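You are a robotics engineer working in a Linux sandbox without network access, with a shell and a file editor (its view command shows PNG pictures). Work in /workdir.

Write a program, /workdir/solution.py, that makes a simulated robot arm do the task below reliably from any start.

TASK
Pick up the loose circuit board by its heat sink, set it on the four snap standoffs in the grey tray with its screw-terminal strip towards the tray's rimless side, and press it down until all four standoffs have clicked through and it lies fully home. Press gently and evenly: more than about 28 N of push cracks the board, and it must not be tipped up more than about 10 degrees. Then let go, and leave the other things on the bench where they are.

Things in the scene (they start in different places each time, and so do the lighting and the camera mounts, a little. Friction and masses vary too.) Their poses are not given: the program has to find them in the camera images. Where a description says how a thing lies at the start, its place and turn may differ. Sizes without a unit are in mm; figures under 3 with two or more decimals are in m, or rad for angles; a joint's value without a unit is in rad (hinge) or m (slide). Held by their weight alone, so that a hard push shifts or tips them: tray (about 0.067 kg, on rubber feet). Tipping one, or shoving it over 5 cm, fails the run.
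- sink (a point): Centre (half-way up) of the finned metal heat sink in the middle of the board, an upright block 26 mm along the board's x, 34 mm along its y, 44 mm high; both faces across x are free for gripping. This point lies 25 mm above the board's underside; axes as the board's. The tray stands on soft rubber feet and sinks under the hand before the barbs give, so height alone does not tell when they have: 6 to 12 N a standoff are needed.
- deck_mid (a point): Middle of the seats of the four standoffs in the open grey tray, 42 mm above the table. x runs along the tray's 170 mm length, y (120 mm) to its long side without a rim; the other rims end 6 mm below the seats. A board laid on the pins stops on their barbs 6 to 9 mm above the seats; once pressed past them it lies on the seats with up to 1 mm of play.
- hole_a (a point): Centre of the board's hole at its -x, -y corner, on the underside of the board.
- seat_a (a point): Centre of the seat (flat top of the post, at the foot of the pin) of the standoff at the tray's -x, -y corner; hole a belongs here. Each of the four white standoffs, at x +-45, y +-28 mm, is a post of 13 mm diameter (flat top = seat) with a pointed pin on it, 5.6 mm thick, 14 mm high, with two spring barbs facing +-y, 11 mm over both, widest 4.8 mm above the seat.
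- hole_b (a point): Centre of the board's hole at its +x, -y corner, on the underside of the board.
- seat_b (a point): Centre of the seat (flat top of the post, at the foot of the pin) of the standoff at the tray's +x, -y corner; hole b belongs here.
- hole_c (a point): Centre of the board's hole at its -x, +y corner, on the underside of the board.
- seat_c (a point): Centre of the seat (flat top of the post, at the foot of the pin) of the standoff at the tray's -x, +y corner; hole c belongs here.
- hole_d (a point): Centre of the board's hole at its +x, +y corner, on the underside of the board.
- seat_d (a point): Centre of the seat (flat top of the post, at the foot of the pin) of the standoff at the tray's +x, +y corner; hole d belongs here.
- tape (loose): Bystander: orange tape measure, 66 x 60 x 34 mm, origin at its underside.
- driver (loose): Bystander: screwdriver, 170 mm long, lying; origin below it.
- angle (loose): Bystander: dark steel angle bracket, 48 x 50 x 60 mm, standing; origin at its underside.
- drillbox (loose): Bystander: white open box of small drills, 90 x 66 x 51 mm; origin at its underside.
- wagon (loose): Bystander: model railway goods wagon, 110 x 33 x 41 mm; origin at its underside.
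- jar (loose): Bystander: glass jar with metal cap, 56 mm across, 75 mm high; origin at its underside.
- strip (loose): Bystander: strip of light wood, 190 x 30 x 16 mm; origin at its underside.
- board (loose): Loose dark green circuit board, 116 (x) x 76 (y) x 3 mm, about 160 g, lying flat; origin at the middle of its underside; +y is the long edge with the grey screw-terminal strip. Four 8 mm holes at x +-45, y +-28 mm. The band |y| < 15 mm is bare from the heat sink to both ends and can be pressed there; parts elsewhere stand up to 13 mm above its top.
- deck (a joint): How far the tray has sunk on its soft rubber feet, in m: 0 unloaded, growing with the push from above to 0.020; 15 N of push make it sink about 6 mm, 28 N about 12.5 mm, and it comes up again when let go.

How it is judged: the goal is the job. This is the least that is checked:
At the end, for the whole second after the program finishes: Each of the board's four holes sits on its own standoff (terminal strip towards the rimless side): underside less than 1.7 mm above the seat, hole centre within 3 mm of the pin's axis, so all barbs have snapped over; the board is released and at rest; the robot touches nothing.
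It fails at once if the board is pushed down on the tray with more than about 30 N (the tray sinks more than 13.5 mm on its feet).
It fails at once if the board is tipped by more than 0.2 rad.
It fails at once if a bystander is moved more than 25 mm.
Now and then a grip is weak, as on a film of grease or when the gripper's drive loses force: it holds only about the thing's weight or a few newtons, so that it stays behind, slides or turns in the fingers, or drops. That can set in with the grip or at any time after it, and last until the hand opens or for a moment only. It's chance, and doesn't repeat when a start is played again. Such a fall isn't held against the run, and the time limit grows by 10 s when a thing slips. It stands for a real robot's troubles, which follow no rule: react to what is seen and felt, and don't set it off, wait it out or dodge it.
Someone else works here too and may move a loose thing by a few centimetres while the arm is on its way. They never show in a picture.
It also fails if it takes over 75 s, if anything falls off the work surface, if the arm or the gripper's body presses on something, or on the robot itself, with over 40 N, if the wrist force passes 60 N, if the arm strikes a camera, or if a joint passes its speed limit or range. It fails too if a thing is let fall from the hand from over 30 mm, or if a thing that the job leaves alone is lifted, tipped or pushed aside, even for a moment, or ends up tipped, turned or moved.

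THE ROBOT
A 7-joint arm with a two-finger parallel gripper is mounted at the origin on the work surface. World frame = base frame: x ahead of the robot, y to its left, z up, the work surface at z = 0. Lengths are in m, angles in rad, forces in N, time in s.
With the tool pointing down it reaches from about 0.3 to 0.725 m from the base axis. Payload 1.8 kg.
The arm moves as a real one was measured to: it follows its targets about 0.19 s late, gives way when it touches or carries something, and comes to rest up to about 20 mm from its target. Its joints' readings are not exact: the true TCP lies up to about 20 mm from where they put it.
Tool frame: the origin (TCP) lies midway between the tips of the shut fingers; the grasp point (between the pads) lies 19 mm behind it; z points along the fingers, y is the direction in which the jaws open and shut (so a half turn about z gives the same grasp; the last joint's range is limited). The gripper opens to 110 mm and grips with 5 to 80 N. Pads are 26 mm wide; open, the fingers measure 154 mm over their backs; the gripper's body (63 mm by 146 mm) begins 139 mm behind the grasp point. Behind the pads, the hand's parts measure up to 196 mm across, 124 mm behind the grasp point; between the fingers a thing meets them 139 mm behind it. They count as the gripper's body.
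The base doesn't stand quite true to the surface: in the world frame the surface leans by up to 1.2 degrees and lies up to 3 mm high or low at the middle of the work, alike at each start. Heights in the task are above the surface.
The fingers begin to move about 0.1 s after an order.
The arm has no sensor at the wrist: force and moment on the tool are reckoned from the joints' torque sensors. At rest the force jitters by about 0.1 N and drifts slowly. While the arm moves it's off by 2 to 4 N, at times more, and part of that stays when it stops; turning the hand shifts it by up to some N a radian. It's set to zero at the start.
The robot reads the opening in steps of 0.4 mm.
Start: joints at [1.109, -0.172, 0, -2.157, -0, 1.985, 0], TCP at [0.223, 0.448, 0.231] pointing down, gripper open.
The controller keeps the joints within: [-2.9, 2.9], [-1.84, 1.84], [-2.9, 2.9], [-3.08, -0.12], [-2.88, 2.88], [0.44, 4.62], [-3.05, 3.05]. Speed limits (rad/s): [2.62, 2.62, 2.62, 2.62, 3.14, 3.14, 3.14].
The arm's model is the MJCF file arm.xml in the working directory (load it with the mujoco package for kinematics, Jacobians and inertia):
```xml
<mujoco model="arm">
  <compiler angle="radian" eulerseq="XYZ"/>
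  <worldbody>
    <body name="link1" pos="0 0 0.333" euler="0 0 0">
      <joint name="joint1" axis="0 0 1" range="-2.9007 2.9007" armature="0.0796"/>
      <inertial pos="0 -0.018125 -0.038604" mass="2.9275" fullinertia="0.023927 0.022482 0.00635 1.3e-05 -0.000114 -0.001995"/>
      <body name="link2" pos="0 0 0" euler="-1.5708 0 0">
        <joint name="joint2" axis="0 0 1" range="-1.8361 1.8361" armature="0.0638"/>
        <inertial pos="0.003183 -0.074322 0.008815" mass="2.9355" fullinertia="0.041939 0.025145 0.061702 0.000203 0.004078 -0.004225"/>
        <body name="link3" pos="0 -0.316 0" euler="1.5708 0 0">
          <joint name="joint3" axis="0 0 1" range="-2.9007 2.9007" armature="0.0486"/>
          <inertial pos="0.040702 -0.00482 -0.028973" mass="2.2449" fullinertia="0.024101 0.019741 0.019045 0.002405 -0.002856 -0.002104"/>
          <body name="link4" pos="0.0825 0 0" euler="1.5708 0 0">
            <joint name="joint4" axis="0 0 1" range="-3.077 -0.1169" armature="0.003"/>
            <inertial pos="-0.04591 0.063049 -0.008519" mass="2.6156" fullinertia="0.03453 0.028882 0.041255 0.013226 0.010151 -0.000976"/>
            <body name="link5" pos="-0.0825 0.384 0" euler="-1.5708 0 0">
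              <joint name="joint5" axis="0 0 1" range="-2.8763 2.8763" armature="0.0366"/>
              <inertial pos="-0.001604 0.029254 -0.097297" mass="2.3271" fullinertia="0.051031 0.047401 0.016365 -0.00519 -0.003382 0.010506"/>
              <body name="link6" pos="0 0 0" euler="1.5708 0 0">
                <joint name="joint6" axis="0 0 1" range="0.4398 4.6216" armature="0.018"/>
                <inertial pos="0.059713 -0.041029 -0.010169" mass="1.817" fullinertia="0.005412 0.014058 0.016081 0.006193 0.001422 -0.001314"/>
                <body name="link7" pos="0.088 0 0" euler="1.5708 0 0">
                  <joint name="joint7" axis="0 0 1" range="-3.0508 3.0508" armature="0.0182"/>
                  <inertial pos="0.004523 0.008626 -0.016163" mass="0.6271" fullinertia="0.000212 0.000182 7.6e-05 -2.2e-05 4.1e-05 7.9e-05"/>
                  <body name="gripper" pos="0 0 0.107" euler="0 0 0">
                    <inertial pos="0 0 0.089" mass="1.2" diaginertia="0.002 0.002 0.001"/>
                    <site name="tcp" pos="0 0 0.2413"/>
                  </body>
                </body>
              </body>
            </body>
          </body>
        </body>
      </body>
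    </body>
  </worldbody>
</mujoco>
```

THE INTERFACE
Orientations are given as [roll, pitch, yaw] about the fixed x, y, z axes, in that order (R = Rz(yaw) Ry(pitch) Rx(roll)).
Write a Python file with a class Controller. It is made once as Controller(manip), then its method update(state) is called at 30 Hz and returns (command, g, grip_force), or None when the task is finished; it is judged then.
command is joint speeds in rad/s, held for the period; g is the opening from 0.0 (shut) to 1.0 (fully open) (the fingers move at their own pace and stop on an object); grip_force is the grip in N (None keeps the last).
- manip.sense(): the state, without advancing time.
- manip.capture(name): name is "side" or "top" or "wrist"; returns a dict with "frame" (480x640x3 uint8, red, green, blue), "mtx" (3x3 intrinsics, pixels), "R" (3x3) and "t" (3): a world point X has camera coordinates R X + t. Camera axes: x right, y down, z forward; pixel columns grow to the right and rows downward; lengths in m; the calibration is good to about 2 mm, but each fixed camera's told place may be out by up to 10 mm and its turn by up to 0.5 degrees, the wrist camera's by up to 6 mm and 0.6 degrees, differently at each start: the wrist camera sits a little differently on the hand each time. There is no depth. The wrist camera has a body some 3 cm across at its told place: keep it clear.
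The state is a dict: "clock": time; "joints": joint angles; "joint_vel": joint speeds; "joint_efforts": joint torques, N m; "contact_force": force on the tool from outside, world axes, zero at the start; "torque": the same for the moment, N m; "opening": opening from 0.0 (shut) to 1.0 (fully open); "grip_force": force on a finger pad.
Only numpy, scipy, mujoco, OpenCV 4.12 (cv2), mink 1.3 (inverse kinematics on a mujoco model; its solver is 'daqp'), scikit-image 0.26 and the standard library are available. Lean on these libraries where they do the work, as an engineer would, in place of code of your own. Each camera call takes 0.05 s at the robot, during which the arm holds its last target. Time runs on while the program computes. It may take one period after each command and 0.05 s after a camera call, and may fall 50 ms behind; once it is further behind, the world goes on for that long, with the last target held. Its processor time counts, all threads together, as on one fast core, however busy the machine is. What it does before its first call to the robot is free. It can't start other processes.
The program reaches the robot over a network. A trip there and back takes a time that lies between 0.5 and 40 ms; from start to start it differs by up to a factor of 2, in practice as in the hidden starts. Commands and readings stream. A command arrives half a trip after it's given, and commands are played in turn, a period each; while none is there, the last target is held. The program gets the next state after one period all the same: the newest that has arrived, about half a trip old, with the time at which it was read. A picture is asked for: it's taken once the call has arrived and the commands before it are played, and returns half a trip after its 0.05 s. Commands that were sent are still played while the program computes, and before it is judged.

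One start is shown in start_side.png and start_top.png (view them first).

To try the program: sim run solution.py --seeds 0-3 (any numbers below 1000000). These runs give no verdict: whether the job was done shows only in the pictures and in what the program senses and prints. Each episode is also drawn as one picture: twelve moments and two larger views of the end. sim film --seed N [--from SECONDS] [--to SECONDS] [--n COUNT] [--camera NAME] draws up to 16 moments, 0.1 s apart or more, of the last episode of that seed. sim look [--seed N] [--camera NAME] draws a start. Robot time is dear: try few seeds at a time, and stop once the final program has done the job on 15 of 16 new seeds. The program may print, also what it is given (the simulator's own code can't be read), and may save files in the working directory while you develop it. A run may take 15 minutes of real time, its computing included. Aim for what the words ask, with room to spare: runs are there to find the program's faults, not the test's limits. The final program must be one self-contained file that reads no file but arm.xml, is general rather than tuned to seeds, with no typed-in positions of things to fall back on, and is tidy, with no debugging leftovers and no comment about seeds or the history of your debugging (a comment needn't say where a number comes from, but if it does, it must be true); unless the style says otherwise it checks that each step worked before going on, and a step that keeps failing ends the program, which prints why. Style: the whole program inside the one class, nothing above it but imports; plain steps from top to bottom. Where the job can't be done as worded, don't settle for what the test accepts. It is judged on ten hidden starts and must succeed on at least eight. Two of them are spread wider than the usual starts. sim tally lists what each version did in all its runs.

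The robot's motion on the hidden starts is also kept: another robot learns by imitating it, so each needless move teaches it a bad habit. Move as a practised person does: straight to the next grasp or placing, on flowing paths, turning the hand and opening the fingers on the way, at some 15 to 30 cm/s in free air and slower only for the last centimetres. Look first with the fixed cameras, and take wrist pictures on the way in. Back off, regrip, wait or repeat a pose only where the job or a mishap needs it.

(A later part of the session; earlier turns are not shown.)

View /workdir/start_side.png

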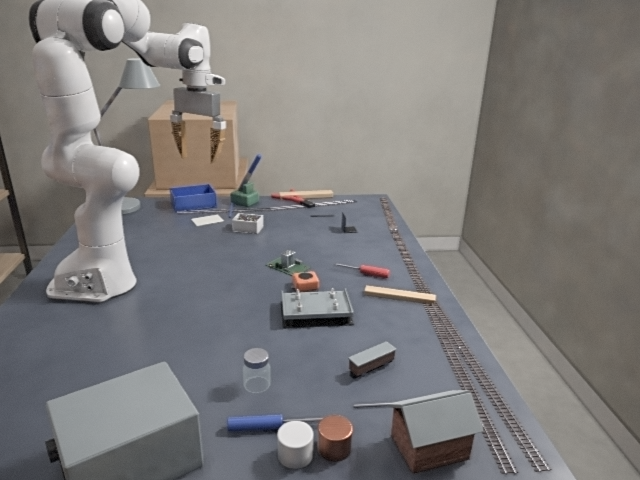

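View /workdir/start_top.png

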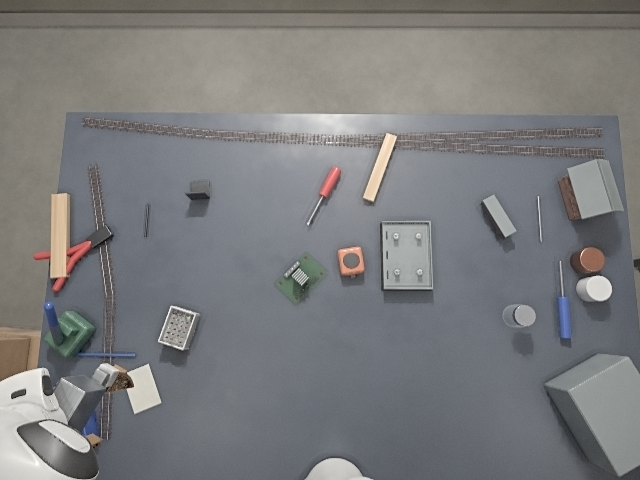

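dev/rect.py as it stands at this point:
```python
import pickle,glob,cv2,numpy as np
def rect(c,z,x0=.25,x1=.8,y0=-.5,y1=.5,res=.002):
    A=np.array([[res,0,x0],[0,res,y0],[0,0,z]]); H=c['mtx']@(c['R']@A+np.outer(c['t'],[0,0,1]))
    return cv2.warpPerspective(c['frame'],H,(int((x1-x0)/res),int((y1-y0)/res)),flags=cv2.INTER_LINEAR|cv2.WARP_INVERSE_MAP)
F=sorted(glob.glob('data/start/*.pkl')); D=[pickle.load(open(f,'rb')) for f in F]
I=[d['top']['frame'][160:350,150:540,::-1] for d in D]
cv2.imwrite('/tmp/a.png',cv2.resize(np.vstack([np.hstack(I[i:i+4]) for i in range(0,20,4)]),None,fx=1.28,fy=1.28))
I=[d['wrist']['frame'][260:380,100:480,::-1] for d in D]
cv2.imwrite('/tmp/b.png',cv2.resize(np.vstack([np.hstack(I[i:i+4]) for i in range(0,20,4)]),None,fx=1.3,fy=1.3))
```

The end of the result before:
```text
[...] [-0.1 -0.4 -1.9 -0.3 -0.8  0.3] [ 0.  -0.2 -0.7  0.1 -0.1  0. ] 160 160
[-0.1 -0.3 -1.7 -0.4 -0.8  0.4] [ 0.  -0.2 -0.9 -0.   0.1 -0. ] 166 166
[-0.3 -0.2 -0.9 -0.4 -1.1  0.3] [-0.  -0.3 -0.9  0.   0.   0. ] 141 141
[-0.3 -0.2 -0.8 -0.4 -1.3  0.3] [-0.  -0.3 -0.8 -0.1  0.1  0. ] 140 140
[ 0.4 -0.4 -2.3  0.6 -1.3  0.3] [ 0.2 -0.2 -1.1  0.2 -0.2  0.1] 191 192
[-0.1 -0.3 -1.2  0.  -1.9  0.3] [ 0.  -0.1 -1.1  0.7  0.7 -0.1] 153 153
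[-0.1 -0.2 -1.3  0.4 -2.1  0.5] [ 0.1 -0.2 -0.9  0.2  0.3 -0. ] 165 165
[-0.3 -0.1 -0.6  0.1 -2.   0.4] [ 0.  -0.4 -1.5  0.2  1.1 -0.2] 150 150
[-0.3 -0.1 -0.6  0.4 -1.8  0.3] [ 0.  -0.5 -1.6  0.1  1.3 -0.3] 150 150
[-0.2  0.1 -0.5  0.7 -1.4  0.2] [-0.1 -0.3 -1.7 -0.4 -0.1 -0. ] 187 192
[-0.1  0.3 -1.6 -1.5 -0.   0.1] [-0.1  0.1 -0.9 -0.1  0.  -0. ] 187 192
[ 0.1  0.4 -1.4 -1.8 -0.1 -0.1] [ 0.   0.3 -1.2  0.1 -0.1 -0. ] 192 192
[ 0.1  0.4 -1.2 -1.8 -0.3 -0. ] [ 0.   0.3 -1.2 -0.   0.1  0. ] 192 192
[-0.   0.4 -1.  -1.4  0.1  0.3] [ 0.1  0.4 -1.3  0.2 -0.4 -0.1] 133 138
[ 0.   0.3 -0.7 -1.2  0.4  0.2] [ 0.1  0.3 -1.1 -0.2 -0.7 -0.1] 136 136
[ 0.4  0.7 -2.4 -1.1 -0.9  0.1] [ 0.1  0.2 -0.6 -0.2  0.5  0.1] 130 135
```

```bash
cd /workdir; cat > solution.py <<'E'
import cv2
import mink
import mujoco
import numpy as np
from numpy.linalg import inv, norm
from scipy import ndimage
from scipy.spatial.transform import Rotation


class Controller:
    """Puts the circuit board on the tray's standoffs and presses it home, one end at a time.

    The steps are generators that yield once per control period. They only lay down smooth,
    overlapping strokes of the hand; servo() makes the arm follow them. Poses are 4x4 matrices
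    in the world as the joint readings see it, so the readings' error cancels between the wrist
    camera and the hand. The tray's origin is the middle of its seats.
    """

    class Failed(Exception):
        """A step did not work and repeating it has not helped."""

    # The things (m)
    CORNERS = np.array([[-1, -1], [1, -1], [1, 1], [-1, 1]])
    HOLES = np.c_[CORNERS * [0.045, 0.028], np.zeros(4)]
    THICK = 0.003
    SINK_WIDTH = 0.026
    SINK_TOP = 0.047
    SEAT_HEIGHT = 0.042
    PIN_HEIGHT = 0.014
    TRAY_FLOOR = -0.014
    FEET_RATE = 2000.0                # N/m

    # The job
    STROKE = 0.110                    # the gripper's full opening
    PICK_OPENING = 0.6
    GRIP_HEIGHT = 0.011               # fingertips above the board's underside
    CARRY_HEIGHT = 0.085              # board's underside above the table
    SPEED, TURN_SPEED = 0.27, 1.2     # m/s, rad/s
    MAX_PUSH = 25.0                   # N
    MAX_SINK = 0.0115
    TRIES = 4

    # The arm's impedance, joint friction and steady torque error
    PERIOD, LAG = 1 / 30, 0.185
    JOINT_STIFFNESS = np.diag([40.0, 30, 50, 25, 35, 25, 10])
    JOINT_DAMPING = np.diag([4.6, 6.9, 5.8, 5.8, 3.5, 2.3, 1.2])
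    TOOL_STIFFNESS = np.diag([320.0, 320, 320, 15, 15, 15])
    TOOL_DAMPING = np.diag([32.0, 32, 32, 2, 2, 2])
    FRICTION = np.array([0.65, 0.9, 0.5, 0.7, 0.6, 0.75, 0.27])
    TORQUE_ERROR = np.array([-0.25, -0.9, 0.4, 0.85, 0.0, 0.15, 0.0])
    MAX_JOINT_SPEED = np.array([2.0, 2.0, 2.0, 2.0, 2.4, 2.4, 2.6])

    def __init__(self, manip):
        self.manip = manip
        self.model = mujoco.MjModel.from_xml_path("arm.xml")
        self.measured = mink.Configuration(self.model)
        self.planned = mink.Configuration(self.model)
        self.reach_task = mink.FrameTask("tcp", "site", position_cost=1.0, orientation_cost=0.5)
        self.posture_task = mink.PostureTask(self.model, cost=[0, 0, 0.003, 0, 0, 0, 0])
        self.posture_task.set_target(np.zeros(7))
        self.limits = [mink.ConfigurationLimit(self.model, min_distance_from_limits=0.04)]
        self.down = self.frame(rpy=(np.pi, 0, 0))
        self.opening, self.grip, self.push = 1.0, 50.0, 0.0
        self.trim = self.TORQUE_ERROR.copy()
        self.friction = np.zeros(7)
        self.strokes, self.history, self.loads = [], [], []
        self.last_picture = -1.0
        self.steps = self.job()

    def update(self, state):
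        self.read(state)
        self.loads = self.loads[-5:] + [state["contact_force"][2]]
        try:
            next(self.steps)
        except StopIteration:
            return None
        return self.servo(), self.opening, self.grip

    # ------------------------------------------------------------------ the job

    def job(self):
        self.start_servo()
        try:
            self.calibrate_wrist()
            self.survey()
            yield from self.bring_board()
            yield from self.press_home()
            print("Done: the board lies home on all four standoffs.")
        except self.Failed as why:
            print("Stopped:", why)
            yield from self.stop_safely()

    def survey(self):
        """Find the board and the tray from above."""
        for _ in range(self.TRIES):
            view = self.picture("top")
            self.board = self.search_board(view, (0.52, 0.0), (0.3, 0.5), 0.0)
            self.tray = self.search_tray(view, (0.52, 0.0), (0.3, 0.5))
            if self.board is not None and self.tray is not None:
                self.table = 0.0
                self.tray_seen = False
                return
        raise self.Failed("the top camera does not show both the board and the tray")

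    def bring_board(self):
        """Get the board onto the pins, picking it up again if it slips or is misplaced."""
        for _ in range(self.TRIES):
            if (yield from self.pick()) and (yield from self.carry()) and (yield from self.set_down()):
                return
        raise self.Failed("the board could not be brought onto the pins")

    def pick(self):
        """Reach for the heat sink, steered by the wrist camera, and close on it."""
        grasp = self.choose_grasp()
        above = self.frame((0, 0, 0.095)) @ self.board @ grasp
        if self.hand[2, 3] < above[2, 3] - 0.02 and self.miss(above) > 0.012:
            yield from self.wait(self.rise_to(above[2, 3], 0.7) - 0.2)
        arrival = self.now + self.move(above)
        seen, descending = -1.0, False
        while True:
            if self.now > arrival - 1.0:
                self.opening = self.PICK_OPENING
            if self.picture_due(0.3) and (self.in_view(self.board) or self.now > arrival):
                if self.see_board(self.picture(), tracking=self.now - seen < 0.7):
                    seen = self.now
                    goal = self.frame((0, 0, 0 if descending else 0.095)) @ self.board @ grasp
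                    if descending and self.miss(goal, self.goal) > 0.012:
                        print("The board has moved: reaching again.")
                        self.brake()
                        return False
                    self.steer(goal, max(0.5, arrival - self.now))
            if not descending:
                if self.now - seen < 0.4 and self.miss(self.board @ grasp, self.path(self.now)) < 0.015:
                    descending, unloaded = True, self.load()
                    arrival = self.now + self.move(self.board @ grasp, 1.05)
                elif self.now > max(arrival, seen) + 1.0:
                    print("The wrist camera does not show the board.")
                    yield from self.look_for_board()
                    return False
            elif self.load(2) - unloaded > 12:
                print("The fingers met something on the way down.")
                self.brake()
                yield from self.wait(self.rise_to(self.hand[2, 3] + 0.06, 0.7))
                return False
            elif self.now > arrival and (self.miss(self.board @ grasp) < 0.002 or self.now > arrival + 0.7):
                break
            yield

        self.opening = 0.0
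        deadline = self.now + 1.2
        while self.now < deadline and not (self.holding() and self.state["grip_force"] > 0.5 * self.grip):
            yield
        self.held = inv(self.hand) @ self.board
        if self.holding() and self.see_held(self.picture()):
            self.board = self.hand @ self.held
            return True
        print("The fingers did not close on the heat sink.")
        yield from self.let_go()
        return False

    def carry(self):
        """Lift the board and bring its holes just above the pins, watching it in the fingers."""
        gripped = self.held
        height = max(self.table + self.CARRY_HEIGHT, self.board[2, 3] + 0.04)
        self.rise_to(self.hand[2, 3] + height - self.board[2, 3], 0.95)
        yield from self.wait(0.45)
        if not self.see_held(self.picture()) or self.apart(self.held, gripped) > 0.004:
            print("The board slipped as it was lifted: gripping again.")
            yield from self.put_back()
            return False

        if not self.tray_seen:
            self.tray[2, 3] = self.table + self.SEAT_HEIGHT
        clearance = self.CARRY_HEIGHT - self.SEAT_HEIGHT
        arrival = self.now + self.move(self.over_pins(clearance))
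        seen, descending, missed = -1.0, False, 0
        while True:
            if self.picture_due(0.3):
                view = self.picture()
                missed = 0 if self.see_held(view) else missed + 1
                if self.apart(self.held, gripped) > 0.004:
                    self.grip = 80.0
                if self.see_tray(view, self.held):
                    seen = self.now
                self.steer(self.over_pins(clearance), max(0.4, arrival - self.now))
            if missed > 1 or not self.holding():
                yield from self.lose_board()
                return False
            fresh = self.now - seen < 0.35 and not missed
            if not descending and fresh and self.miss(self.over_pins(0), self.path(self.now)) < 0.012:
                descending, clearance = True, self.PIN_HEIGHT + 0.005
                arrival = self.now + self.move(self.over_pins(clearance), 0.7)
            elif descending and fresh and self.now > arrival - 0.1 and self.misfit(self.hand @ self.held) < 0.0012:
                return True
            elif self.now > arrival + 4:
                raise self.Failed("the board could not be lined up with the pins")
            yield

    def set_down(self):
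        """Lower the board until the barbs carry it, and open the hand."""
        for _ in range(self.TRIES):
            unloaded = self.load()
            arrival = self.now + self.move(self.over_pins(0.007), 0.6) + self.LAG
            while self.now < arrival and self.load(2) - unloaded < 4:
                yield
            self.brake()
            view = self.picture()
            if not (self.holding() and self.see_held(view)):
                yield from self.lose_board()
                return False
            self.see_tray(view, self.held)
            self.board = view["hand"] @ self.held
            if self.on_pins():
                return True
            print("The holes missed the pins: lining up again.")
            yield from self.wait(self.move(self.over_pins(self.PIN_HEIGHT + 0.005), 0.6) + 0.4)
            view = self.picture()
            self.see_held(view)
            self.see_tray(view, self.held)
            yield from self.wait(self.move(self.over_pins(self.PIN_HEIGHT + 0.005), 0.4) + 0.3)
        raise self.Failed("the board does not go onto the pins")

    def press_home(self):
        """Press each end down with one fingertip; the other finger hangs beyond the board."""
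        self.opening = 1.0
        yield from self.wait(0.2)
        for end in (1, -1):
            yield from self.press_end(end)
        yield from self.wait(self.rise_to(self.hand[2, 3] + 0.02, 0.6)+.5)
        self.inspect(self.picture())
        yield from self.wait(self.rise_to(self.hand[2, 3] + 0.08, 0.9) + self.LAG)
        self.inspect(self.picture())

    def press_end(self, end):
        spot = self.frame((end * (0.043 - self.STROKE / 2), 0, 0)) @ self.frame(rpy=(np.pi, 0, self.side))
        clear = self.tray @ self.frame((0, 0, 0.018)) @ spot
        yield from self.wait(self.move(clear, 0.6) + 0.3)
        self.inspect(self.picture())
        height = self.hole_heights()[self.CORNERS[:, 0] == end].mean()
        yield from self.wait(self.move(self.tray @ self.frame((0, 0, height + self.THICK + 0.003)) @ spot, 0.4) + 0.2)
        unloaded, top = self.load(), self.goal[2]
        t0 = self.now
        while self.now < t0 + 5:
            force = self.load(2) - unloaded
            if force > self.MAX_PUSH - 1:
                break
            more = min(15.0, 2.5 * (self.MAX_PUSH + 1 - force)) * self.PERIOD
            self.push += more
            self.goal[2] -= more / self.FEET_RATE
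            if self.picture_due(0.4):
                self.inspect(self.picture(), False)
            yield
        self.rise_to(clear[2, 3], 0.7)
        while self.push > 0:
            self.push = max(0.0, self.push - 70 * self.PERIOD)
            yield
        yield from self.wait(0.3)

    def inspect(self, view, keep=True):
        tray = self.tray
        found = self.see_board(view, tracking=True)
        found = self.see_tray(view, inv(view["hand"]) @ self.board) and found
        print('%.2f' % self.now, found, (self.hole_heights() * 1e3).round(1), 'tray z %.1f' % (self.tray[2, 3] * 1e3), 'tip', ((inv(self.tray) @ view['hand'])[:3, 3] * 1e3).round(1), 'F %.1f' % self.load(2))
        return found

    # ------------------------------------------------------------------ mishaps

    def put_back(self):
        """Lower a slipping board to where it lay, and open the fingers."""
        self.brake()
        if self.holding():
            unloaded = self.load()
            arrival = self.now + self.rise_to((self.board @ inv(self.held))[2, 3], 0.6) + self.LAG
            while self.now < arrival and self.holding() and self.load(2) - unloaded < 6:
                yield
            self.brake()
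        yield from self.let_go()

    def let_go(self):
        self.opening = self.PICK_OPENING
        yield from self.wait(0.4)

    def lose_board(self):
        print("The board fell from the fingers.")
        self.board = self.frame((*(self.hand @ self.held)[:2, 3], self.table), (0, 0, self.yaw(self.hand @ self.held)))
        self.brake()
        self.rise_to(self.table + 0.16, 0.8)
        yield from self.let_go()

    def look_for_board(self):
        yield

    def stop_safely(self):
        self.brake()
        self.push = 0.0
        yield from self.wait(0.5)

    # ------------------------------------------------------------------ geometry of the job

    def choose_grasp(self):
        """Of the two ways round, take the one with least turning that the last joint allows."""
        def cost(side):
            bearing = [np.arctan2(T[1, 3], T[0, 3]) for T in (self.board, self.tray)]
            twist = [self.wrap(self.yaw(T) + side - b) for T, b in zip((self.board, self.tray), bearing)]
            turning = abs(twist[0] + bearing[0] - self.goal[5]) + abs(twist[1] + bearing[1] - twist[0] - bearing[0])
            return turning + 100 * max(0.0, np.abs(twist).max() - 2.7)

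        self.side = min((np.pi / 2, -np.pi / 2), key=cost)
        return self.frame((0, 0, self.GRIP_HEIGHT), (np.pi, 0, self.side))

    def over_pins(self, height):
        """The hand's pose that holds the board square over the pins, this high above the seats."""
        return self.tray @ self.frame((0, 0, height)) @ inv(self.held)

    def misfit(self, board):
        """Largest sideways distance of a hole from its pin."""
        return norm((self.moved(inv(self.tray) @ board, self.HOLES) - self.HOLES)[:, :2], axis=1).max()

    def hole_heights(self):
        return self.moved(inv(self.tray) @ self.board, self.HOLES)[:, 2]

    def on_pins(self):
        return self.misfit(self.board) < 0.003 and self.hole_heights().mean() < self.PIN_HEIGHT - 0.003

    def apart(self, a, b):
        """Largest distance of a hole between two poses of the board."""
        return norm(self.moved(a, self.HOLES) - self.moved(b, self.HOLES), axis=1).max()

    def miss(self, goal, pose=None):
        """Sideways distance of the hand (or of a planned pose) from a goal, its turn included."""
        error = self.vector(goal) - (self.vector(self.hand) if pose is None else pose)
        return np.hypot(norm(error[:2]), 0.05 * error[5])

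    def holding(self):
        return abs(self.state["opening"] * self.STROKE - self.SINK_WIDTH) < 0.005

    def load(self, samples=6):
        """Upward force on the hand, averaged over the last periods."""
        return np.mean(self.loads[-samples:])

    # ------------------------------------------------------------------ motion

    def read(self, state):
        self.state, self.now = state, state["clock"]
        self.measured.update(np.array(state["joints"]))
        self.hand = self.measured.get_transform_frame_to_world("tcp", "site").as_matrix()

    def start_servo(self):
        self.target = np.array(self.state["joints"])
        self.planned.update(self.target.copy())
        self.history = [(self.now - self.PERIOD, self.target.copy(), np.zeros(7))]
        self.goal = self.vector(self.hand)

    def wait(self, duration):
        until = self.now + duration
        while self.now < until:
            yield

    def move(self, goal, duration=None):
        """Add a stroke that ends the path at this pose, on top of those under way."""
        return self.add_stroke(self.vector(goal) - self.goal, duration)

    def steer(self, goal, duration):
        """Correct the path's end within about this time, but without a jerk."""
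        change = self.vector(goal) - self.goal
        self.add_stroke(change, max(duration, 4 * np.sqrt(norm(change[:3])), abs(change[5]) * 2))

    def rise_to(self, z, duration):
        return self.add_stroke(np.array([0, 0, z - self.goal[2], 0, 0, 0]), duration)

    def add_stroke(self, change, duration=None):
        if duration is None:
            duration = 0.6 + max(norm(change[:3]) / self.SPEED, abs(change[5]) / self.TURN_SPEED)
        self.strokes = [s for s in self.strokes if s[0] + s[1] > self.now] + [(self.now, duration, change)]
        self.goal = self.goal + change
        return duration

    def brake(self):
        """Drop the rest of the path and slow to a stop."""
        here = self.path(self.now)
        velocity = (self.path(self.now + 0.01) - here) / 0.01
        half = np.clip(norm(velocity[:3]), 0.02, 0.25)
        self.strokes = [(self.now - half, 2 * half, velocity * half)]
        self.goal = here + velocity * half / 2

    def path(self, time):
        """Planned position and roll, pitch, yaw. Each stroke speeds up and slows down smoothly."""
        pose = self.goal.copy()
        for start, duration, change in self.strokes:
            ramp = min(0.6, duration / 2)
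            t = np.array([time - start, time - start - duration + ramp])
            u = np.clip(t / ramp, 0, 1)
            way = ramp * (u ** 3 - u ** 4 / 2) + np.maximum(t - ramp, 0)
            pose -= change * (1 - (way[0] - way[1]) / (duration - ramp))
        return pose

    def servo(self):
        """Joint speeds that keep the soft, sticky arm on the path, LAG behind it."""
        pose = self.path(self.now)
        self.reach_task.set_target(mink.SE3.from_matrix(self.frame(pose[:3], pose[3:]) @ self.down))
        for _ in range(2):
            tasks = [self.reach_task, self.posture_task]
            step = mink.solve_ik(self.planned, tasks, 1.0, "daqp", damping=1e-6, limits=self.limits)
            self.planned.integrate_inplace(step, 1.0)
        q = self.planned.q
        speed = (q - self.history[-1][1]) / max(self.now - self.history[-1][0], self.PERIOD)
        self.history = self.history[-10:] + [(self.now, q, speed)]
        times, angles, speeds = (np.array(column) for column in zip(*self.history))
        due = np.array([np.interp(self.now - self.LAG, times, column) for column in np.c_[angles, speeds].T])
        error = due[:7] - self.state["joints"] + 0.075 * (due[7:] - self.state["joint_vel"])

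        J = np.zeros((6, 7))
        mujoco.mj_jacSite(self.model, self.measured.data, J[:3], J[3:], self.model.site("tcp").id)
        if self.push > 0:             # while pressing, the height is left to the force
            error -= np.linalg.pinv(J)[:, 2] * (J[2] @ error)
        stiffness = self.JOINT_STIFFNESS + J.T @ self.TOOL_STIFFNESS @ J
        damping = self.JOINT_DAMPING + J.T @ self.TOOL_DAMPING @ J
        self.trim += 0.9 * self.PERIOD * stiffness @ np.clip(error, -0.006, 0.006)
        self.friction += 0.75 * (self.FRICTION * np.tanh((speed + 4.6 * error) / 0.02) - self.friction)
        force = 250 * J[:3] @ error - [0, 0, self.push]
        torque = 0.5 * damping @ speed + self.friction + self.trim + J[:3].T @ force
        wanted = q + 0.9 * error + np.linalg.solve(stiffness, torque)
        wanted = np.clip(wanted, self.model.jnt_range[:, 0] + 0.02, self.model.jnt_range[:, 1] - 0.02)
        command = (wanted - self.target) / self.PERIOD
        command /= max(1.0, np.max(abs(command) / self.MAX_JOINT_SPEED))
        self.target += command * self.PERIOD
        return command

    # ------------------------------------------------------------------ seeing with the wrist camera

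    def picture(self, name="wrist"):
        """A picture with its camera's pose; for the wrist also the hand's pose and what it hides."""
        shot = self.manip.capture(name)
        self.read(self.manip.sense())
        camera = np.eye(4)
        camera[:3, :3], camera[:3, 3] = shot["R"], shot["t"]
        view = {"frame": shot["frame"], "K": shot["mtx"], "camera": camera,
                "hidden": np.zeros(shot["frame"].shape[:2], np.uint8)}
        if name == "wrist":
            self.last_picture = self.now
            view["hand"] = inv(camera) @ self.told_mount
            view["camera"] = self.mount @ inv(view["hand"])
            half = self.state["opening"] * self.STROKE / 2
            profile = ((-0.002, 0.002), (0.003, 0.002), (0.025, -0.045), (0.042, -0.09), (0.042, -0.13), (-0.002, -0.13))
            for s in (1, -1):
                finger = [(x, s * (half + y), z) for x in (-0.015, 0.015) for y, z in profile]
                self.hide(view["hidden"], self.project(view["K"], self.mount, finger))
        return view

    def picture_due(self, interval):
        return self.now - self.last_picture > interval

    def in_view(self, thing):
        u, v = self.project(self.K, self.mount @ inv(self.hand), thing[:3, 3])
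        return 60 < u < 580 and 40 < v < 420

    def calibrate_wrist(self):
        """Find how the camera really sits on the hand from the outline of the fingertips."""
        y = self.state["opening"] * self.STROKE / 2
        outline = np.array([(0.013, y + 0.0126, -0.03), (0.013, y, 0), (-0.013, y, 0), (-0.013, y, -0.04)])
        edges = np.vstack([self.lines(outline, 0.0015), self.lines(outline[::-1] * [1, -1, 1], 0.0015)])
        for _ in range(self.TRIES):
            shot = self.manip.capture("wrist")
            self.K = shot["mtx"]
            self.told_mount = np.vstack([np.c_[shot["R"], shot["t"]], [0, 0, 0, 1]]) @ self.hand
            r, _, b = cv2.split(shot["frame"].astype(np.float32))
            orange = cv2.GaussianBlur((r - b) / (r + b + 30), (0, 0), 0.8) / 0.015
            nothing = np.zeros(orange.shape, np.uint8)
            self.mount, good, seen = self.fit(orange, nothing, self.told_mount, edges, 0.009, tilt=0.004)
            if good > 0.5 * seen:
                return
        raise self.Failed("the wrist camera does not show the fingertips")

    def fit_board(self, view, guess, reach):
        """The board's pose near a guess from its outline and copper rings, or None."""
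        if "green" not in view:
            view["green"] = cv2.GaussianBlur(self.greenness(view["frame"]), (0, 0), 0.8) / 0.015
        eye = inv(view["camera"] @ guess)[:3, 3]
        edges = [self.circle(hole + [0, 0, self.THICK], 0.0065, -1, 28) for hole in self.HOLES]
        for s in (1, -1):             # a side that faces the camera shows its lower edge
            z = 0.0 if s * eye[0] > 0.058 else self.THICK
            edges.append(self.lines([(s * 0.0582, -s * 0.036, z), (s * 0.0582, s * 0.036, z)]))
            z = 0.0 if s * eye[1] > 0.038 else self.THICK
            for x0, x1 in ((0.056, 0.032), (-0.032, -0.056)):
                edges.append(self.lines([(s * x0, s * 0.0382, z), (s * x1, s * 0.0382, z)]))
        pose, good, seen = self.fit(view["green"], view["hidden"], view["camera"] @ guess, np.vstack(edges), reach)
        self.quality = ("board", good, seen)
        return inv(view["camera"]) @ pose if good > max(60, 0.7 * seen) else None

    def see_board(self, view, tracking):
        """Update the pose of the board where it lies."""
        pose = self.fit_board(view, self.board, 0.01) if tracking else None
        if pose is None:
            guess = self.search_board(view, self.board[:2, 3], (0.14, 0.14), self.board[2, 3], self.yaw(self.board))
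            pose = None if guess is None else self.fit_board(view, guess, 0.025)
        if pose is not None:
            self.board = pose
            if pose[2, 3] < self.table + 0.025 and not self.tray_seen:
                self.table = pose[2, 3]
        return pose is not None

    def see_held(self, view):
        """Update the pose of the board in the hand."""
        for drop, reach in ((0, 0.004), (0.012, 0.015), (0.028, 0.015)):
            pose = self.fit_board(view, view["hand"] @ self.frame((0, 0, drop)) @ self.held, reach)
            if pose is not None:
                self.held = inv(view["hand"]) @ pose
                return True
        return False

    def see_tray(self, view, board_in_hand):
        """Update the tray's pose from its rims, slots and posts, as far as the board lets them show."""
        if not self.in_view(self.tray):
            return False
        hidden = view["hidden"].copy()
        for half, top in (((0.060, 0.040), self.THICK), ((0.028, 0.040), 0.016), ((0.015, 0.019), self.SINK_TOP)):
            box = [(*corner, z) for corner in self.CORNERS * half for z in (0, top)]
            self.hide(hidden, self.project(self.K, self.mount @ board_in_hand, box))
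        edges = [self.circle(seat, 0.0065, 1, 12) for seat in self.HOLES]
        for x, y in ((-0.0851, -0.0601), (0.0819, -0.0569)):
            edges.append(self.lines([(x, 0.058, -0.006), (x, y, -0.006), (-x, y, -0.006), (-x, 0.058, -0.006)], 0.004))
        edges.append(self.lines([(0.075, 0.06, self.TRAY_FLOOR), (-0.075, 0.06, self.TRAY_FLOOR)], 0.004))
        for x in (-0.05, 0, 0.05):
            slot = self.CORNERS[[0, 3, 2, 1, 0]] * [0.011, 0.0019] + [x, 0.0494]
            edges.append(self.lines(np.c_[slot, np.full(5, self.TRAY_FLOOR)]))
        light = cv2.GaussianBlur(np.log(view["frame"][..., 1] + np.float32(15)), (0, 0), 0.7) / 0.025
        for reach in (0.008, 0.045) if self.tray_seen else (0.045,):
            pose, good, seen = self.fit(light, hidden, view["camera"] @ self.tray, np.vstack(edges), reach, reverse=0.5)
            self.quality = ("tray", good, seen)
            if good > max(80, 0.7 * seen):
                self.tray, self.tray_seen = inv(view["camera"]) @ pose, True
                return True
        return False

    def fit(self, image, hidden, pose, edges, reach, reverse=0.0, tilt=0.06):
        """Fit a thing's pose in the wrist camera to the edges in an image.

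        edges holds points and their directions, the brighter side on the left. The shift and
        turn with most edge support within reach is refined by robust least squares. reverse
        is the worth of an edge of opposite contrast, tilt the expected error of the guess's
        tilt. Returns the pose and how many points matched and were visible.
        """
        guess, rows = pose, np.arange(len(edges))
        firmness = 1 / np.array([0.02, 0.02, 0.02, tilt, tilt, 0.2]) ** 2
        for span in (reach, 0.0015, 0.0):
            points = self.moved(pose, edges[:, :3])
            pixels = self.project(self.K, pose, edges[:, :3])
            along = self.project(self.K, pose, edges[:, :3] + 1e-4 * edges[:, 3:]) - pixels
            normal = along[:, ::-1] * [1, -1] / norm(along, axis=1, keepdims=True)
            slide = np.c_[normal, -np.sum(normal * points[:, :2], 1) / points[:, 2]] @ pose[:3, :3]
            slide *= self.K[0, 0] / points[:, 2:]
            J = np.c_[slide, np.cross(edges[:, :3], slide)]     # pixels across the edge per shift and turn

            scale = self.K[0, 0] / max(pose[2, 3], 0.15)
            r = int(1.6 * span * scale) + 5
            across = np.arange(-r, r + 1)
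            at = (pixels[:, None] + across[:, None] * normal[:, None]).astype(np.float32)
            free = cv2.remap(hidden, at, None, cv2.INTER_NEAREST, borderValue=1) == 0
            free = ndimage.minimum_filter1d(free, 5, axis=1)
            slope = np.gradient(cv2.remap(image, at, None, cv2.INTER_LINEAR), axis=1)
            slope = np.maximum(slope, -reverse * slope) * free
            score = slope / (1 + slope)

            move, step, count = np.zeros(6), span / 5, 5
            while step > 0.0004:
                grid = np.mgrid[-count:count + 1, -count:count + 1, -2:3, 0:1, 0:1, -2:3].reshape(6, -1).T
                tries = move + grid * step * [1, 1, 2, 0, 0, 12]
                wide = ndimage.maximum_filter1d(score, int(step * scale) // 2 * 2 + 1, axis=1)
                where = np.clip((tries @ J.T + r + 0.5).astype(np.int32), 0, 2 * r)
                move, step, count = tries[wide[rows, where].sum(1).argmax()], step / 2, 2

            peaks = (slope >= np.roll(slope, 1, 1)) & (slope > np.roll(slope, -1, 1))
            near = np.exp(-0.5 * ((across - (J @ move)[:, None]) / 2.5) ** 2)
            k = np.clip((score * peaks * near).argmax(1), 1, 2 * r - 1)
            a, b, c = (slope[rows, k + i] for i in (-1, 0, 1))
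            found = k - r + np.clip(0.5 * (c - a) / np.maximum(2 * b - a - c, 1e-6), -1, 1)
            turned = np.r_[0, 0, 0, Rotation.from_matrix(guess[:3, :3].T @ pose[:3, :3]).as_rotvec()]
            for width in (2.0, 1.2, 0.7, 0.7):
                weighted = J.T * score[rows, k] / (1 + ((found - J @ move) / width) ** 2) ** 2 / 2
                move = np.linalg.solve(weighted @ J + np.diag(firmness), weighted @ found - firmness * turned)
            pose = pose @ self.frame(move[:3], move[3:])
        return pose, np.sum((abs(found - J @ move) < 1) & (b > 0.5)), np.sum(free[:, r])

    # ------------------------------------------------------------------ searching a plan view

    def plan_view(self, view, image, centre, half, z, cell, border=0):
        """The image on the level plane at height z: x along the columns, y down the rows."""
        corner = np.subtract(centre, half)
        plane = np.array([[cell, 0, corner[0]], [0, cell, corner[1]], [0, 0, z], [0, 0, 1]])
        size = tuple(int(2 * h / cell) for h in half)
        flags = cv2.INTER_LINEAR | cv2.WARP_INVERSE_MAP
        return cv2.warpPerspective(image, view["K"] @ view["camera"][:3] @ plane, size, flags=flags, borderValue=border), corner

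    def sample(self, view, image, pose, points):
        pixels = self.project(view["K"], view["camera"] @ pose, points)
        return ndimage.map_coordinates(image, np.moveaxis(pixels[..., ::-1], -1, 0), order=1)

    def search_board(self, view, centre, half, z, yaw=None):
        """Rough pose of the best green rectangle of the board's size, or None.

        It is taken the way round nearest to yaw, or without one by the grey terminal strip.
        """
        cell = 0.003
        evidence = np.clip((self.greenness(view["frame"]) - 0.05) / 0.05, -1, 1) * (1 - view["hidden"])
        plan, corner = self.plan_view(view, evidence, centre, half, z + self.THICK, cell)
        y, x = np.mgrid[-28:29, -28:29] * cell
        best = (0.0, None)
        for angle in np.radians(np.arange(0, 180, 5)):
            u = abs(x * np.cos(angle) + y * np.sin(angle))
            v = abs(y * np.cos(angle) - x * np.sin(angle))
            inside = (u < 0.058) & (v < 0.038)
            bare = inside * np.where(u > 0.026, 1.0, 0.2)
            around = (u < 0.070) & (v < 0.050) & ~inside
            template = (bare / bare.sum() - around / around.sum()).astype(np.float32) / 2
            _, score, _, at = cv2.minMaxLoc(cv2.filter2D(plan, -1, template, borderType=cv2.BORDER_CONSTANT))
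            if score > best[0]:
                best = (score, self.frame((*(corner + np.multiply(at, cell)), z), (0, 0, angle)))
        score, pose = best
        self.quality = ("search", score)
        if score < 0.4:
            return None
        if yaw is None:
            grey = view["frame"].min(axis=2).astype(np.float32)
            strip = np.array([(x, y, 0.013) for x in np.linspace(-0.022, 0.022, 15) for y in (0.029, 0.032)])
            near, far = (np.percentile(self.sample(view, grey, pose, strip * [1, s, 1]), 30) for s in (1, -1))
            self.quality += (near, far)
            reverse = far > near
        else:
            reverse = np.cos(self.yaw(pose) - yaw) < 0
        return pose @ self.frame(rpy=(0, 0, np.pi * reverse))

    def search_tray(self, view, centre, half):
        """Rough pose of four white posts around a plain floor with three dark slots beside them, or None."""
        cell = 0.002
        light = np.log(view["frame"].mean(axis=2, dtype=np.float32) + 10)
        plan, corner = self.plan_view(view, light, centre, half, self.SEAT_HEIGHT, cell)
        ground = cv2.medianBlur((plan * 40).astype(np.uint8), 13).astype(np.float32) / 40
        spots = np.pad(cv2.dilate(cv2.GaussianBlur(plan, (0, 0), 1.5) - ground, np.ones((3, 3))), 30)
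        busy = cv2.blur(np.hypot(*np.gradient(plan)), (15, 15))
        dark = cv2.morphologyEx(light, cv2.MORPH_BLACKHAT, np.ones((5, 5)))
        slots = np.array([[[(x + dx, y, self.TRAY_FLOOR) for dx in (-0.005, 0, 0.005)]
                           for x in (-0.05, 0, 0.05, -0.025, 0.025)] for y in np.arange(0.044, 0.055, 0.001)])
        best = (0.0, None)
        for angle in np.radians(np.arange(0, 180, 3)):
            shifts = np.rint(self.moved(self.frame(rpy=(0, 0, angle)), self.HOLES)[:, :2] / cell).astype(int) + 30
            posts = np.minimum.reduce([spots[v:v + plan.shape[0], u:u + plan.shape[1]] for u, v in shifts]) - 3 * busy
            for _ in range(3):
                _, white, _, at = cv2.minMaxLoc(posts)
                cv2.circle(posts, at, 15, -1.0, -1)
                for turn in (0, np.pi) if white > 0.01 else ():
                    pose = self.frame((*(corner + np.multiply(at, cell)), self.SEAT_HEIGHT), (0, 0, angle + turn))
                    depth = self.sample(view, dark, pose, slots).mean(axis=2)
                    score = white * np.max(depth[:, :3].min(axis=1) - depth[:, 3:].max(axis=1))
                    if score > best[0]:
                        best = (score, pose)
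        self.quality = ("search", best[0])
        return best[1] if best[0] > 0.002 else None

    # ------------------------------------------------------------------ small helpers

    @staticmethod
    def frame(xyz=(0, 0, 0), rpy=(0, 0, 0)):
        pose = np.eye(4)
        pose[:3, :3], pose[:3, 3] = Rotation.from_euler("xyz", rpy).as_matrix(), xyz
        return pose

    def vector(self, hand):
        """Position and roll, pitch, yaw of a hand pose, the yaw within a half turn of the arm's bearing."""
        roll, pitch, yaw = Rotation.from_matrix((hand @ self.down)[:3, :3]).as_euler("xyz")
        bearing = np.arctan2(hand[1, 3], hand[0, 3])
        return np.r_[hand[:3, 3], roll, pitch, bearing + self.wrap(yaw - bearing)]

    @staticmethod
    def yaw(pose):
        return np.arctan2(pose[1, 0], pose[0, 0])

    @staticmethod
    def wrap(angle):
        return (angle + np.pi) % (2 * np.pi) - np.pi

    @staticmethod
    def moved(pose, points):
        return np.asarray(points) @ pose[:3, :3].T + pose[:3, 3]

    def project(self, K, pose, points):
        p = self.moved(pose, points) @ K.T
        return p[..., :2] / np.maximum(p[..., 2:], 0.01)

    @staticmethod
    def hide(mask, pixels):
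        cv2.fillConvexPoly(mask, cv2.convexHull(pixels.astype(np.int32)), 1)

    @staticmethod
    def greenness(frame):
        r, g, b = cv2.split(frame.astype(np.float32))
        return (g - np.maximum(r, b)) / (g + 20)

    @staticmethod
    def lines(corners, step=0.003):
        """Points and directions along a chain of straight edges."""
        rows = []
        for a, b in zip(np.array(corners[:-1]), np.array(corners[1:])):
            n = max(1, round(norm(b - a) / step))
            rows.append(np.c_[a + (np.arange(n)[:, None] + 0.5) / n * (b - a), np.tile((b - a) / norm(b - a), (n, 1))])
        return np.vstack(rows)

    @staticmethod
    def circle(centre, radius, turn, n):
        """Points and directions round a level circle, anticlockwise for turn = 1."""
        angle = np.linspace(0, 2 * np.pi, n, endpoint=False)
        c, s, o = np.cos(angle), np.sin(angle), np.zeros(n)
        return np.c_[centre + radius * np.c_[c, s, o], turn * np.c_[-s, c, o]]
E
cat > dev/t4.py <<'E'
import sys,glob,pickle,time; sys.path.insert(0,'.')
import numpy as np, solution
np.set_printoptions(precision=3,suppress=True,linewidth=200)
class M:
    def capture(s,n): return s.d[n]
    def sense(s): return s.d['st']
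m=M(); c=solution.Controller(m)
for f in sorted(glob.glob('data/start/*')):
    m.d=pickle.load(open(f,'rb')); c.read(m.d['st']); c.calibrate_wrist(); v=c.picture('top'); t=time.process_time()
    b=c.search_board(v,(.52,0),(.3,.5),0); q=c.quality;t1=time.process_time(); T=c.search_tray(v,(.52,0),(.3,.5))
    print(b[:2,3],round(np.degrees(c.yaw(b))),np.array(q[1:]),T[:2,3],round(np.degrees(c.yaw(T))),'%.3f'%c.quality[1],'%.2f %.2f'%(t1-t,time.process_time()-t1))
E
OMP_NUM_THREADS=1 python dev/t4.py
cat > dev/log.py <<'E'
import sys,os,pickle,time; sys.path.insert(0,'/workdir')
import numpy as np, importlib.util
sp=importlib.util.spec_from_file_location('sol','/workdir/solution.py'); sol=importlib.util.module_from_spec(sp); sp.loader.exec_module(sol)
class Controller(sol.Controller):
    def __init__(s,m):
        super().__init__(m); s.L=[]; s.P=[]; s.F=[]; s.tag=None
    def update(s,st):
        t=time.process_time()
        try: r=super().update(st)
        except Exception:
            import traceback; traceback.print_exc(file=sys.stdout); r=None
        g=s.steps; names=[]
        while g is not None and g.gi_frame is not None: names.append(g.gi_code.co_name); g=g.gi_yieldfrom
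        s.L.append(dict(st=s.state,hand=s.hand,path=s.path(s.now),due=s.path(s.now-s.LAG),push=s.push,cmd=None if r is None else r[0],step=names,cpu=time.process_time()-t,op=s.opening,tray=getattr(s,'tray',None)))
        if r is None or (s.now>70 and len(s.L)%30==0):
            print('log',s.tag); pickle.dump((s.L,s.P,s.F,s.mount,s.told_mount),open(f'/workdir/data/run_{s.tag}.pkl','wb'))
        return r
    def survey(s):
        super().survey(); s.tag='%d_%d'%(s.board[1,3]*1e3,s.tray[1,3]*1e3)
    def picture(s,name='wrist'):
        v=super().picture(name); s.P.append(dict(v,t=s.now,name=name,op=s.state['opening'])); return v
    def fit(s,image,hidden,pose,edges,reach,**k):
        r=super().fit(image,hidden,pose,edges,reach,**k); s.F.append((len(s.P)-1,'tray' if 'reverse' in k else 'board',reach,pose,*r,edges)); return r
E
cat > dev/show.py <<'E'
import sys,pickle,numpy as np,cv2
from scipy.spatial.transform import Rotation as Ro
np.set_printoptions(precision=1,suppress=True,linewidth=220); inv=np.linalg.inv
def p6(T): return np.r_[T[:3,3]*1e3,np.degrees(Ro.from_matrix(T[:3,:3]).as_euler('xyz'))]
L,P,F,M,M0=pickle.load(open(f'data/run_{sys.argv[1]}.pkl','rb')); mode=sys.argv[2]; a,b,n=(list(map(float,sys.argv[3:]))+[0,99,3][len(sys.argv)-3:])
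if 'l' in mode:
  for l in L[::int(n)]:
    s=l['st']
    if a<=s['clock']<=b: print('%.2f'%s['clock'],l['step'][-2:],l['hand'][:3,3]*1e3,'e',(l['hand'][:3,3]-l['due'][:3])*1e3,'F',s['contact_force'],'push %.1f op %.1f g %.0f cpu %.0f'%(l['push'],s['opening']*110,s['grip_force'],l['cpu']*1e3))
if 'f' in mode:
  for i,k,reach,g,T,good,seen,E in F[1:]:
    if a<=P[i]['t']<=b: print(i,'%.2f'%P[i]['t'],k,reach,good,seen,p6(inv(P[i]['camera'])@T),'in hand',p6(inv(M)@T)[:5])
if 'p' in mode:
  I=[]
  for i,p in enumerate(P):
    if a<=p['t']<=b:
      im=p['frame'][...,::-1].copy()
      for f in F:
        if f[0]==i:
          x=(f[7][:,:3]@f[4][:3,:3].T+f[4][:3,3])@p['K'].T
          for u in x[::2,:2]/x[::2,2:]: cv2.circle(im,tuple(np.rint(u).astype(int)),0,(0,0,255) if f[5]<.7*f[6] else (0,255,255),-1)
      cv2.putText(im,'%d %.2f'%(i,p['t']),(5,20),0,.7,(255,255,255),2); I.append(im)
  I=I[::int(n)][:12]; I+=[I[0]*0]*(-len(I)%3); cv2.imwrite('/tmp/a.png',np.vstack([np.hstack(I[i:i+3]) for i in range(0,len(I),3)]))
E
```

```text
[ 0.508 -0.095] -25 [  0.794  58.775 127.366] [0.482 0.114] -12 0.064 0.13 0.06
[0.514 0.256] -25 [  0.76   87.894 123.673] [ 0.516 -0.216] -6 0.046 0.13 0.06
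[0.502 0.103] -130 [  0.736  67.867 124.143] [ 0.566 -0.104] -21 0.046 0.12 0.05
[ 0.574 -0.104] -120 [  0.786  54.505 113.277] [0.524 0.208] -15 0.034 0.14 0.06
[0.475 0.142] -10 [  0.791  90.38  119.046] [ 0.574 -0.212] 15 0.121 0.13 0.06
[ 0.496 -0.17 ] 60 [  0.743 132.396  65.798] [0.504 0.134] 15 0.046 0.13 0.06
[0.523 0.151] 50 [ 0.67  97.577 62.519] [ 0.536 -0.166] -18 0.048 0.12 0.05
[0.58  0.259] -85 [  0.763  82.162 107.709] [ 0.48  -0.138] -24 0.045 0.12 0.05
[ 0.574 -0.05 ] 65 [  0.779 144.687  74.519] [0.538 0.222] -15 0.045 0.13 0.06
[ 0.481 -0.131] 55 [  0.722 132.74   58.51 ] [0.56  0.234] -12 0.027 0.14 0.05
[ 0.631 -0.146] -60 [  0.697  71.383 145.867] [0.582 0.238] 18 0.024 0.12 0.06
Traceback (most recent call last):
  File "/workdir/dev/t4.py", line 11, in <module>
    print(b[:2,3],round(np.degrees(c.yaw(b))),np.array(q[1:]),T[:2,3],round(np.degrees(c.yaw(T))),'%.3f'%c.quality[1],'%.2f %.2f'%(t1-t,time.process_time()-t1))
                                                              ~^^^^^^
TypeError: 'NoneType' object is not subscriptable
```

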